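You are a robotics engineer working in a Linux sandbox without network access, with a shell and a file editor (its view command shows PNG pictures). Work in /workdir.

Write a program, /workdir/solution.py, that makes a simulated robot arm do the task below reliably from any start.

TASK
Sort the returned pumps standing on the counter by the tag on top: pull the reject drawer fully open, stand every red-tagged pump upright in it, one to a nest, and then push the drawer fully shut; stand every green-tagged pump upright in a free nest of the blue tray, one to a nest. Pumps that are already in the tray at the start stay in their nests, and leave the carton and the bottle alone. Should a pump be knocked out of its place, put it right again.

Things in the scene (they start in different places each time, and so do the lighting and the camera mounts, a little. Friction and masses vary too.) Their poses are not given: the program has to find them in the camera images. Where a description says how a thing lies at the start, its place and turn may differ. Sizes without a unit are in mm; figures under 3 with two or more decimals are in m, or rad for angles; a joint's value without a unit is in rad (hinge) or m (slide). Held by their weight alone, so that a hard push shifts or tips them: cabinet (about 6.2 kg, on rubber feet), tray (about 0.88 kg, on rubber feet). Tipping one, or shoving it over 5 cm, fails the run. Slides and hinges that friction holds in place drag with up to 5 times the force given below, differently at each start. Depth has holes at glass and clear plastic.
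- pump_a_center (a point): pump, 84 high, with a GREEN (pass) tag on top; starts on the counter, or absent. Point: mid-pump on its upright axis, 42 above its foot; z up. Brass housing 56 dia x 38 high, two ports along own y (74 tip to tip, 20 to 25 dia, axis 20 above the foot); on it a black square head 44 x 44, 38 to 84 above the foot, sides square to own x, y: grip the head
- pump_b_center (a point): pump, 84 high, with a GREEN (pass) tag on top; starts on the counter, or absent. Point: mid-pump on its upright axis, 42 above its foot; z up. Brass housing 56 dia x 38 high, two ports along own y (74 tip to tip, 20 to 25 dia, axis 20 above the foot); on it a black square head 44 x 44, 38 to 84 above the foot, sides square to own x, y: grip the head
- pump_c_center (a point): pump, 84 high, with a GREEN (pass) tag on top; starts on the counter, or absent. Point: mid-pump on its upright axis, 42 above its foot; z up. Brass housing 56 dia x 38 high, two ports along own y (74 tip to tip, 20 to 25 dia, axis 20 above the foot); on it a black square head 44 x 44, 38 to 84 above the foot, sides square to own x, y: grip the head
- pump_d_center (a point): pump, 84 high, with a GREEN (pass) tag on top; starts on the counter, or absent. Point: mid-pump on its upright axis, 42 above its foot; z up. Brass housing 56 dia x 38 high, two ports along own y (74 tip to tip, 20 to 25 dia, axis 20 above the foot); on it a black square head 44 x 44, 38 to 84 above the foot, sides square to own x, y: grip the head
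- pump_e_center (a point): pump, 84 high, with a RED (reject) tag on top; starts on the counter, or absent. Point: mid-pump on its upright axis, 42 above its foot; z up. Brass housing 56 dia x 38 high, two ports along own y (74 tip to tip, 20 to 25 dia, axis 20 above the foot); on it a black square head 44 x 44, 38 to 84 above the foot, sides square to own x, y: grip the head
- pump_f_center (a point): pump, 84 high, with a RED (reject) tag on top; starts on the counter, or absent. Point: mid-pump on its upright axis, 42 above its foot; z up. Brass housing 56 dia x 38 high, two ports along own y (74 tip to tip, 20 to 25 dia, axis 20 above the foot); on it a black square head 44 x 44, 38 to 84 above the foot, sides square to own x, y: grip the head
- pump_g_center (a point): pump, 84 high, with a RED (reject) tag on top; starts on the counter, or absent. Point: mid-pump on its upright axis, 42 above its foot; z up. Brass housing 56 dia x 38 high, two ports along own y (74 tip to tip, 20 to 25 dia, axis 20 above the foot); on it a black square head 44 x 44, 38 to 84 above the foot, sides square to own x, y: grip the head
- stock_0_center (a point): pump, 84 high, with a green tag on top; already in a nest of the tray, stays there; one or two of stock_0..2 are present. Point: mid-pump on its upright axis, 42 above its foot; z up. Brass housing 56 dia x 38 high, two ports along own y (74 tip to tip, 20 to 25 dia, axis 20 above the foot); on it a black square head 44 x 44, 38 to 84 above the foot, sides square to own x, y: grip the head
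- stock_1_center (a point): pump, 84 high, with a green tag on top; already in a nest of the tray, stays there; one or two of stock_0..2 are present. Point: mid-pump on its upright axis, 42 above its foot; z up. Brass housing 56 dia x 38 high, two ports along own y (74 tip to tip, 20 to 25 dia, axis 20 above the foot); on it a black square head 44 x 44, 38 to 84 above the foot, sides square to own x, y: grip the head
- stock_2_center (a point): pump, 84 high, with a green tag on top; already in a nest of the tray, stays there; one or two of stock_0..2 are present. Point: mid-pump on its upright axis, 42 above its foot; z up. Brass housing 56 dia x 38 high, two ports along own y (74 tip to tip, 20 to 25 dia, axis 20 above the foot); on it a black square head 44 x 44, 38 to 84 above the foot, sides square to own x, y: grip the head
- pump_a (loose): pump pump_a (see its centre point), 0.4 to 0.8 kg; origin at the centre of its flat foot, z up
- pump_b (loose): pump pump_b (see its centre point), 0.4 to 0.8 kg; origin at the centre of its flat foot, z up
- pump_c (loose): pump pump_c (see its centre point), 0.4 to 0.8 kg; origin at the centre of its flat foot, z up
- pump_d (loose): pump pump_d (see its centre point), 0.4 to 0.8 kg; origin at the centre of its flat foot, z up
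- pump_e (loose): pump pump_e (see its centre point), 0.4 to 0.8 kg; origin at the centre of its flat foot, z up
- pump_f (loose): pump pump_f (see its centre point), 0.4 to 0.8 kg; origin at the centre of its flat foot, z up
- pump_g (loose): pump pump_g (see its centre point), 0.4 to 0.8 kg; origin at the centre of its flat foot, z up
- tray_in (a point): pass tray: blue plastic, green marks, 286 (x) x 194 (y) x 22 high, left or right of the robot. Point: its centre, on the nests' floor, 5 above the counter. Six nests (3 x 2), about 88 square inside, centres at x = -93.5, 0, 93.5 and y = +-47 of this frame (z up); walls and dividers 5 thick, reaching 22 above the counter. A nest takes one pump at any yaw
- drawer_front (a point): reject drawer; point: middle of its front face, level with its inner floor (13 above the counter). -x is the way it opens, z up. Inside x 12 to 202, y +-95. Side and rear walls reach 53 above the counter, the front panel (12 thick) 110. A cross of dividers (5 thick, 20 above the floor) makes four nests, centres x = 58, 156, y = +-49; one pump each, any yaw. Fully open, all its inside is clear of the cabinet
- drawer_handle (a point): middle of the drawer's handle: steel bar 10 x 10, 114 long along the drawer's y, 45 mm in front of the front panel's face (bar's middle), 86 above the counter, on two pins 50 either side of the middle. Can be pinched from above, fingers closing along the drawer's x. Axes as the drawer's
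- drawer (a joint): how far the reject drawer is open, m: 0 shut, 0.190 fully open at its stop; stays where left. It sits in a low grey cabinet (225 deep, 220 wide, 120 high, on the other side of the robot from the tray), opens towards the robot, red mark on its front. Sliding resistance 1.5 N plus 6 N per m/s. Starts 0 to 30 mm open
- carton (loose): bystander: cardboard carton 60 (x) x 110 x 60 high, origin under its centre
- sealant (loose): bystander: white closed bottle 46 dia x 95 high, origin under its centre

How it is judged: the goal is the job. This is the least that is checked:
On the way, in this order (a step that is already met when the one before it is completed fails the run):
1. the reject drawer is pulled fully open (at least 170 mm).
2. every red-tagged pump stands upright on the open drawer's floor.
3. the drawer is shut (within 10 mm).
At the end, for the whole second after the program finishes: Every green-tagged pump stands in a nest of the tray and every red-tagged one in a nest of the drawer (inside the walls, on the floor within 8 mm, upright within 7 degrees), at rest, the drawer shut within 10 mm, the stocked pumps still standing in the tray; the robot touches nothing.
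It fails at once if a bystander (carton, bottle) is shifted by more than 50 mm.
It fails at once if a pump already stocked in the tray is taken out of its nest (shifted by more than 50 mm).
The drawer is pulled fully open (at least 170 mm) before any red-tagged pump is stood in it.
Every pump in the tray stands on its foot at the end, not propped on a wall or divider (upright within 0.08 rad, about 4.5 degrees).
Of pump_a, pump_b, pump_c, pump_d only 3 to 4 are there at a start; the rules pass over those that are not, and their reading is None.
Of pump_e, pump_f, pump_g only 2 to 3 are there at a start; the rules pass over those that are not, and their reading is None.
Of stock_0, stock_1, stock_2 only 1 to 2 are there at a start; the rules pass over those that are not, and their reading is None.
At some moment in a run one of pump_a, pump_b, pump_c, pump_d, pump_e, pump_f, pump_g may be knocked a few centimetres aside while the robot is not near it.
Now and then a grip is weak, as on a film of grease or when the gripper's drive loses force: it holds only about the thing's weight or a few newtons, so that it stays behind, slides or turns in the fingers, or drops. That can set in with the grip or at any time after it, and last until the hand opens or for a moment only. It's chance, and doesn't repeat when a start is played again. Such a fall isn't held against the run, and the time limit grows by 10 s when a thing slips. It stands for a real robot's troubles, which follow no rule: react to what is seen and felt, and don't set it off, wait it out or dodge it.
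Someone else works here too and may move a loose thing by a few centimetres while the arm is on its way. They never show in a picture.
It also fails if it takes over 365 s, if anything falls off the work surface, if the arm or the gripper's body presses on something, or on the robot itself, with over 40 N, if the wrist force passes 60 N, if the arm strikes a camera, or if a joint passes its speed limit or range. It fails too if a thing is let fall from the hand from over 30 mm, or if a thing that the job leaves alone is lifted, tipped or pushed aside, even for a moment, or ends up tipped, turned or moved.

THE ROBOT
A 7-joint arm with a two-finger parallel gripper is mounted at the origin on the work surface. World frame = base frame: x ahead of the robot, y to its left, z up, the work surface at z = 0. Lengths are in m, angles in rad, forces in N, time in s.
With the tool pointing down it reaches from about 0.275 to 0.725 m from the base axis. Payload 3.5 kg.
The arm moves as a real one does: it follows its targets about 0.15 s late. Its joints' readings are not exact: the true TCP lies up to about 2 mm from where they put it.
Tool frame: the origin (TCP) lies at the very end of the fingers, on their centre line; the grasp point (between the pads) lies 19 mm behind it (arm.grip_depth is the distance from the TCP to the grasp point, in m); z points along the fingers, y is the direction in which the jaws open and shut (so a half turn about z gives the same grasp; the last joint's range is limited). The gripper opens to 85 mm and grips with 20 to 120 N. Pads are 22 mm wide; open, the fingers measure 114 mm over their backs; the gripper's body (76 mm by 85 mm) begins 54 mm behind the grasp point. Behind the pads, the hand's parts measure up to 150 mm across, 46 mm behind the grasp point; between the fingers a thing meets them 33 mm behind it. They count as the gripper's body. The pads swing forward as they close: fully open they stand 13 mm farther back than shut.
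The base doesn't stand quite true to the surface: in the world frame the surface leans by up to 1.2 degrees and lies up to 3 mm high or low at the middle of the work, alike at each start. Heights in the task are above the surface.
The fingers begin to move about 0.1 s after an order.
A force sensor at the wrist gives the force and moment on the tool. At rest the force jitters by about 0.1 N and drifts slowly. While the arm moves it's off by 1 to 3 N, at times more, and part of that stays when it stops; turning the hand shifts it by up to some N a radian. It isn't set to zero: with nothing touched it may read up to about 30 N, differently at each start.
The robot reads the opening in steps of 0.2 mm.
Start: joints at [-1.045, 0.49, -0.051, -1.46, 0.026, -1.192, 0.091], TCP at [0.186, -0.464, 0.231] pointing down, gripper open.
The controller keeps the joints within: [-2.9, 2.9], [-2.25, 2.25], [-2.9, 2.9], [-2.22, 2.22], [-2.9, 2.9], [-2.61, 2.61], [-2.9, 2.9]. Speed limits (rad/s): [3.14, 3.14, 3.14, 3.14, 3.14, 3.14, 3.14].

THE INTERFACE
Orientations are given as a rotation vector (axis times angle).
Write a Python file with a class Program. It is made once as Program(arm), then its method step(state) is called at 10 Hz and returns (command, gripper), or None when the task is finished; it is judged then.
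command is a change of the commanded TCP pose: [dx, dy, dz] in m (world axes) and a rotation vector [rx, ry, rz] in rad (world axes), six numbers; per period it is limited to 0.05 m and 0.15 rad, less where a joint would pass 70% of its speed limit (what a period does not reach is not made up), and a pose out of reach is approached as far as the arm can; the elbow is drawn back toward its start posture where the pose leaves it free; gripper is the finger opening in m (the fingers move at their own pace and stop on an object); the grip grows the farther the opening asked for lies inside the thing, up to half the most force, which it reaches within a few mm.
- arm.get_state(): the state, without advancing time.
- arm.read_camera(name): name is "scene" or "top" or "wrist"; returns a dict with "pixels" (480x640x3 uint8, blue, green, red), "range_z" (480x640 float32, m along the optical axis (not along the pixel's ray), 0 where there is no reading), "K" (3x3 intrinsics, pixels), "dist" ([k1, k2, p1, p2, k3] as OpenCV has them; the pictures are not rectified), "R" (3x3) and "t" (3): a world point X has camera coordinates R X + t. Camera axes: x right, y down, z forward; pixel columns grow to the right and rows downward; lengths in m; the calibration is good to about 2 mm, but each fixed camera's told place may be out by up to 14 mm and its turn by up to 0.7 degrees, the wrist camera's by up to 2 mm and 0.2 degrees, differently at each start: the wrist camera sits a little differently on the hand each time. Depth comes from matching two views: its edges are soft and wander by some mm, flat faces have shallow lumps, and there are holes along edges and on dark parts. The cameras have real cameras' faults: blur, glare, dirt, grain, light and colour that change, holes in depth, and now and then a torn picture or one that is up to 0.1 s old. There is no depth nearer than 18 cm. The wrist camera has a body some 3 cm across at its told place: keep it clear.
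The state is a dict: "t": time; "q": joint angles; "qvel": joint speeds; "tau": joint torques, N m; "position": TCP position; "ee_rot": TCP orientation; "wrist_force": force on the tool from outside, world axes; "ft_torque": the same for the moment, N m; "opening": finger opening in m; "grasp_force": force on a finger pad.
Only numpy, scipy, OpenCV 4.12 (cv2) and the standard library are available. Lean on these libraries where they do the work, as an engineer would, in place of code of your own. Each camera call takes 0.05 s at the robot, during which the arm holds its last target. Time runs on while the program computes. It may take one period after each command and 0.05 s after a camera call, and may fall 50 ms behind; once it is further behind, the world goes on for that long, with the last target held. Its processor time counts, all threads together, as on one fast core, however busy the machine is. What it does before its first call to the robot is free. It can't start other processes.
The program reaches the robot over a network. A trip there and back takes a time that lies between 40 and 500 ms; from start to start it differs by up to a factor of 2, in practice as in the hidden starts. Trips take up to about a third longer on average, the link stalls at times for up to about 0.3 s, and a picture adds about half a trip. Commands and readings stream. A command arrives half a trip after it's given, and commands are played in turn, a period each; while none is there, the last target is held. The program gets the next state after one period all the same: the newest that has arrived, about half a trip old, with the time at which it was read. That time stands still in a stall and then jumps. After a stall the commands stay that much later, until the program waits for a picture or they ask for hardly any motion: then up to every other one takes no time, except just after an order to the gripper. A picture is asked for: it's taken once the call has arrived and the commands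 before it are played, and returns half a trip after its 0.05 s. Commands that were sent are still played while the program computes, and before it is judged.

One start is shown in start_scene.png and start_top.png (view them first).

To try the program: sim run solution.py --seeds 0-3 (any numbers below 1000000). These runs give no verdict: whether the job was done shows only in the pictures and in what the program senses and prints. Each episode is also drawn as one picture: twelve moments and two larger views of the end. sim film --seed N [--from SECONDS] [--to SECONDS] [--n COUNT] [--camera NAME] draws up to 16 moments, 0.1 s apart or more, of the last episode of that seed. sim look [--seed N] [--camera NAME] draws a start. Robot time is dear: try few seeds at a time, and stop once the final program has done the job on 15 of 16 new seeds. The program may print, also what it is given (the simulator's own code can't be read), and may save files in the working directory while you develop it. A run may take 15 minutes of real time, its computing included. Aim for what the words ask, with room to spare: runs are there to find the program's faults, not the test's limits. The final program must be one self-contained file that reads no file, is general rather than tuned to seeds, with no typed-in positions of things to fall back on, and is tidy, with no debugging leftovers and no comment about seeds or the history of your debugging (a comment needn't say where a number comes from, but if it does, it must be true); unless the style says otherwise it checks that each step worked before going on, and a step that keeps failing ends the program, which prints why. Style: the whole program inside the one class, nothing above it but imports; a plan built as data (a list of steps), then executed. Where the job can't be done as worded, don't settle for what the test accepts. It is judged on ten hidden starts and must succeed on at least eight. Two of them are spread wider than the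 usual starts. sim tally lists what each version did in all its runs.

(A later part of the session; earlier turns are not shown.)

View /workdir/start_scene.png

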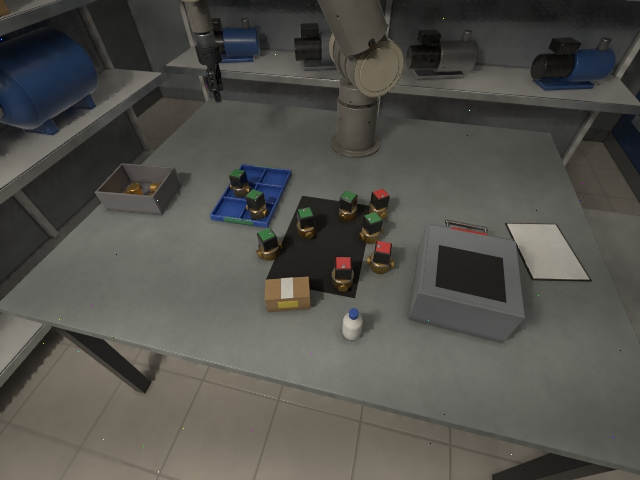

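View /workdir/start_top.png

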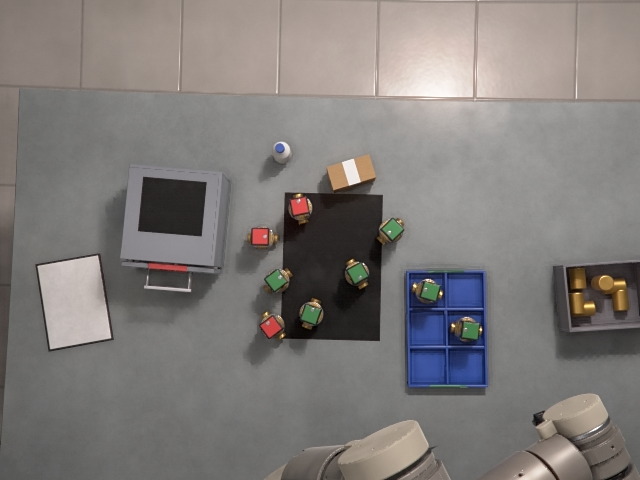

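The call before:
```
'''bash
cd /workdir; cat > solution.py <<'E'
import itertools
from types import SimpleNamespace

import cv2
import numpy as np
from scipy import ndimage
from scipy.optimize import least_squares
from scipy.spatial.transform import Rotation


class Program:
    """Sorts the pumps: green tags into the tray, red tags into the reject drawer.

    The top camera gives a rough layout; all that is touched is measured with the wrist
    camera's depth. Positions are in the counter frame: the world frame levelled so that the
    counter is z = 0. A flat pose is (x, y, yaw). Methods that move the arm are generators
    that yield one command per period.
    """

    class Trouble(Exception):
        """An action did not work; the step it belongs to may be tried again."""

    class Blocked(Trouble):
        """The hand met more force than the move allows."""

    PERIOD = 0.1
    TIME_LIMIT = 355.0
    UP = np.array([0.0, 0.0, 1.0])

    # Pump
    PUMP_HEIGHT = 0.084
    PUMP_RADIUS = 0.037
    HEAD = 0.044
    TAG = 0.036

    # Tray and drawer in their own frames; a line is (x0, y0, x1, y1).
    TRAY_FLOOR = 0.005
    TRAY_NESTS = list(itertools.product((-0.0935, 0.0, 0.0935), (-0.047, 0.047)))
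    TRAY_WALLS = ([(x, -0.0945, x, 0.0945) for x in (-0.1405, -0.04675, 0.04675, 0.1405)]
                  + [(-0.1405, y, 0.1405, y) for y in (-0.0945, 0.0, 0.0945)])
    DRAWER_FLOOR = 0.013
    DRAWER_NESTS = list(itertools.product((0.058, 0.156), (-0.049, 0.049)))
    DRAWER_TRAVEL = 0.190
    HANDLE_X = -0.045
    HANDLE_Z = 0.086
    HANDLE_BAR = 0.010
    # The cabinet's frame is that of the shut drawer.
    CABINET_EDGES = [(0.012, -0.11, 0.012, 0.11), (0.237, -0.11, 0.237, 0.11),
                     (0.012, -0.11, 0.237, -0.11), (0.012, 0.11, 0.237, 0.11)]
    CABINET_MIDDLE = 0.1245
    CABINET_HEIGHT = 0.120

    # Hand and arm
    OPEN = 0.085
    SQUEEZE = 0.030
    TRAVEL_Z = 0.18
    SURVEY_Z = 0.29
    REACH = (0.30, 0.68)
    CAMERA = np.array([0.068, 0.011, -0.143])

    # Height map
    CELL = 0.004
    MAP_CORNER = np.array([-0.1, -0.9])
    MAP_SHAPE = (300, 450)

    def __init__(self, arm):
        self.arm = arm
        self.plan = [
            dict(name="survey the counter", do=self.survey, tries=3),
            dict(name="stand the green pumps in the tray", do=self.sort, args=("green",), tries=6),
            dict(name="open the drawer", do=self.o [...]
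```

View /workdir/a.png

```text
Traceback (most recent call last):
  File "/workdir/off.py", line 6, in <module>
    p.tray,p.cabinet,tags=p.rough_layout(p.make_view('top',fr[0][1]));print(p.tray,p.cabinet,np.array(tags))
                          ~~~~~~~~~~~~~~^^^^^^^^^^^^^^^^^^^^^^^^^^^^^
  File "/workdir/solution.py", line 707, in rough_layout
    middle, yaw = box(area & (height < 0.04) & (view.tint["blue"] > 0.25), "tray")
                  ~~~^^^^^^^^^^^^^^^^^^^^^^^^^^^^^^^^^^^^^^^^^^^^^^^^^^^^^^^^^^^^^
  File "/workdir/solution.py", line 704, in box
    middle, size, angle = cv2.minAreaRect(view.points[parts[0] & mask][:, :2])
                          ~~~~~~~~~~~~~~~^^^^^^^^^^^^^^^^^^^^^^^^^^^^^^^^^^^^^
cv2.error: OpenCV(4.12.0) /io/opencv/modules/imgproc/src/convhull.cpp:143: error: (-215:Assertion failed) total >= 0 && (depth == CV_32F || depth == CV_32S) in function 'convexHull'
```

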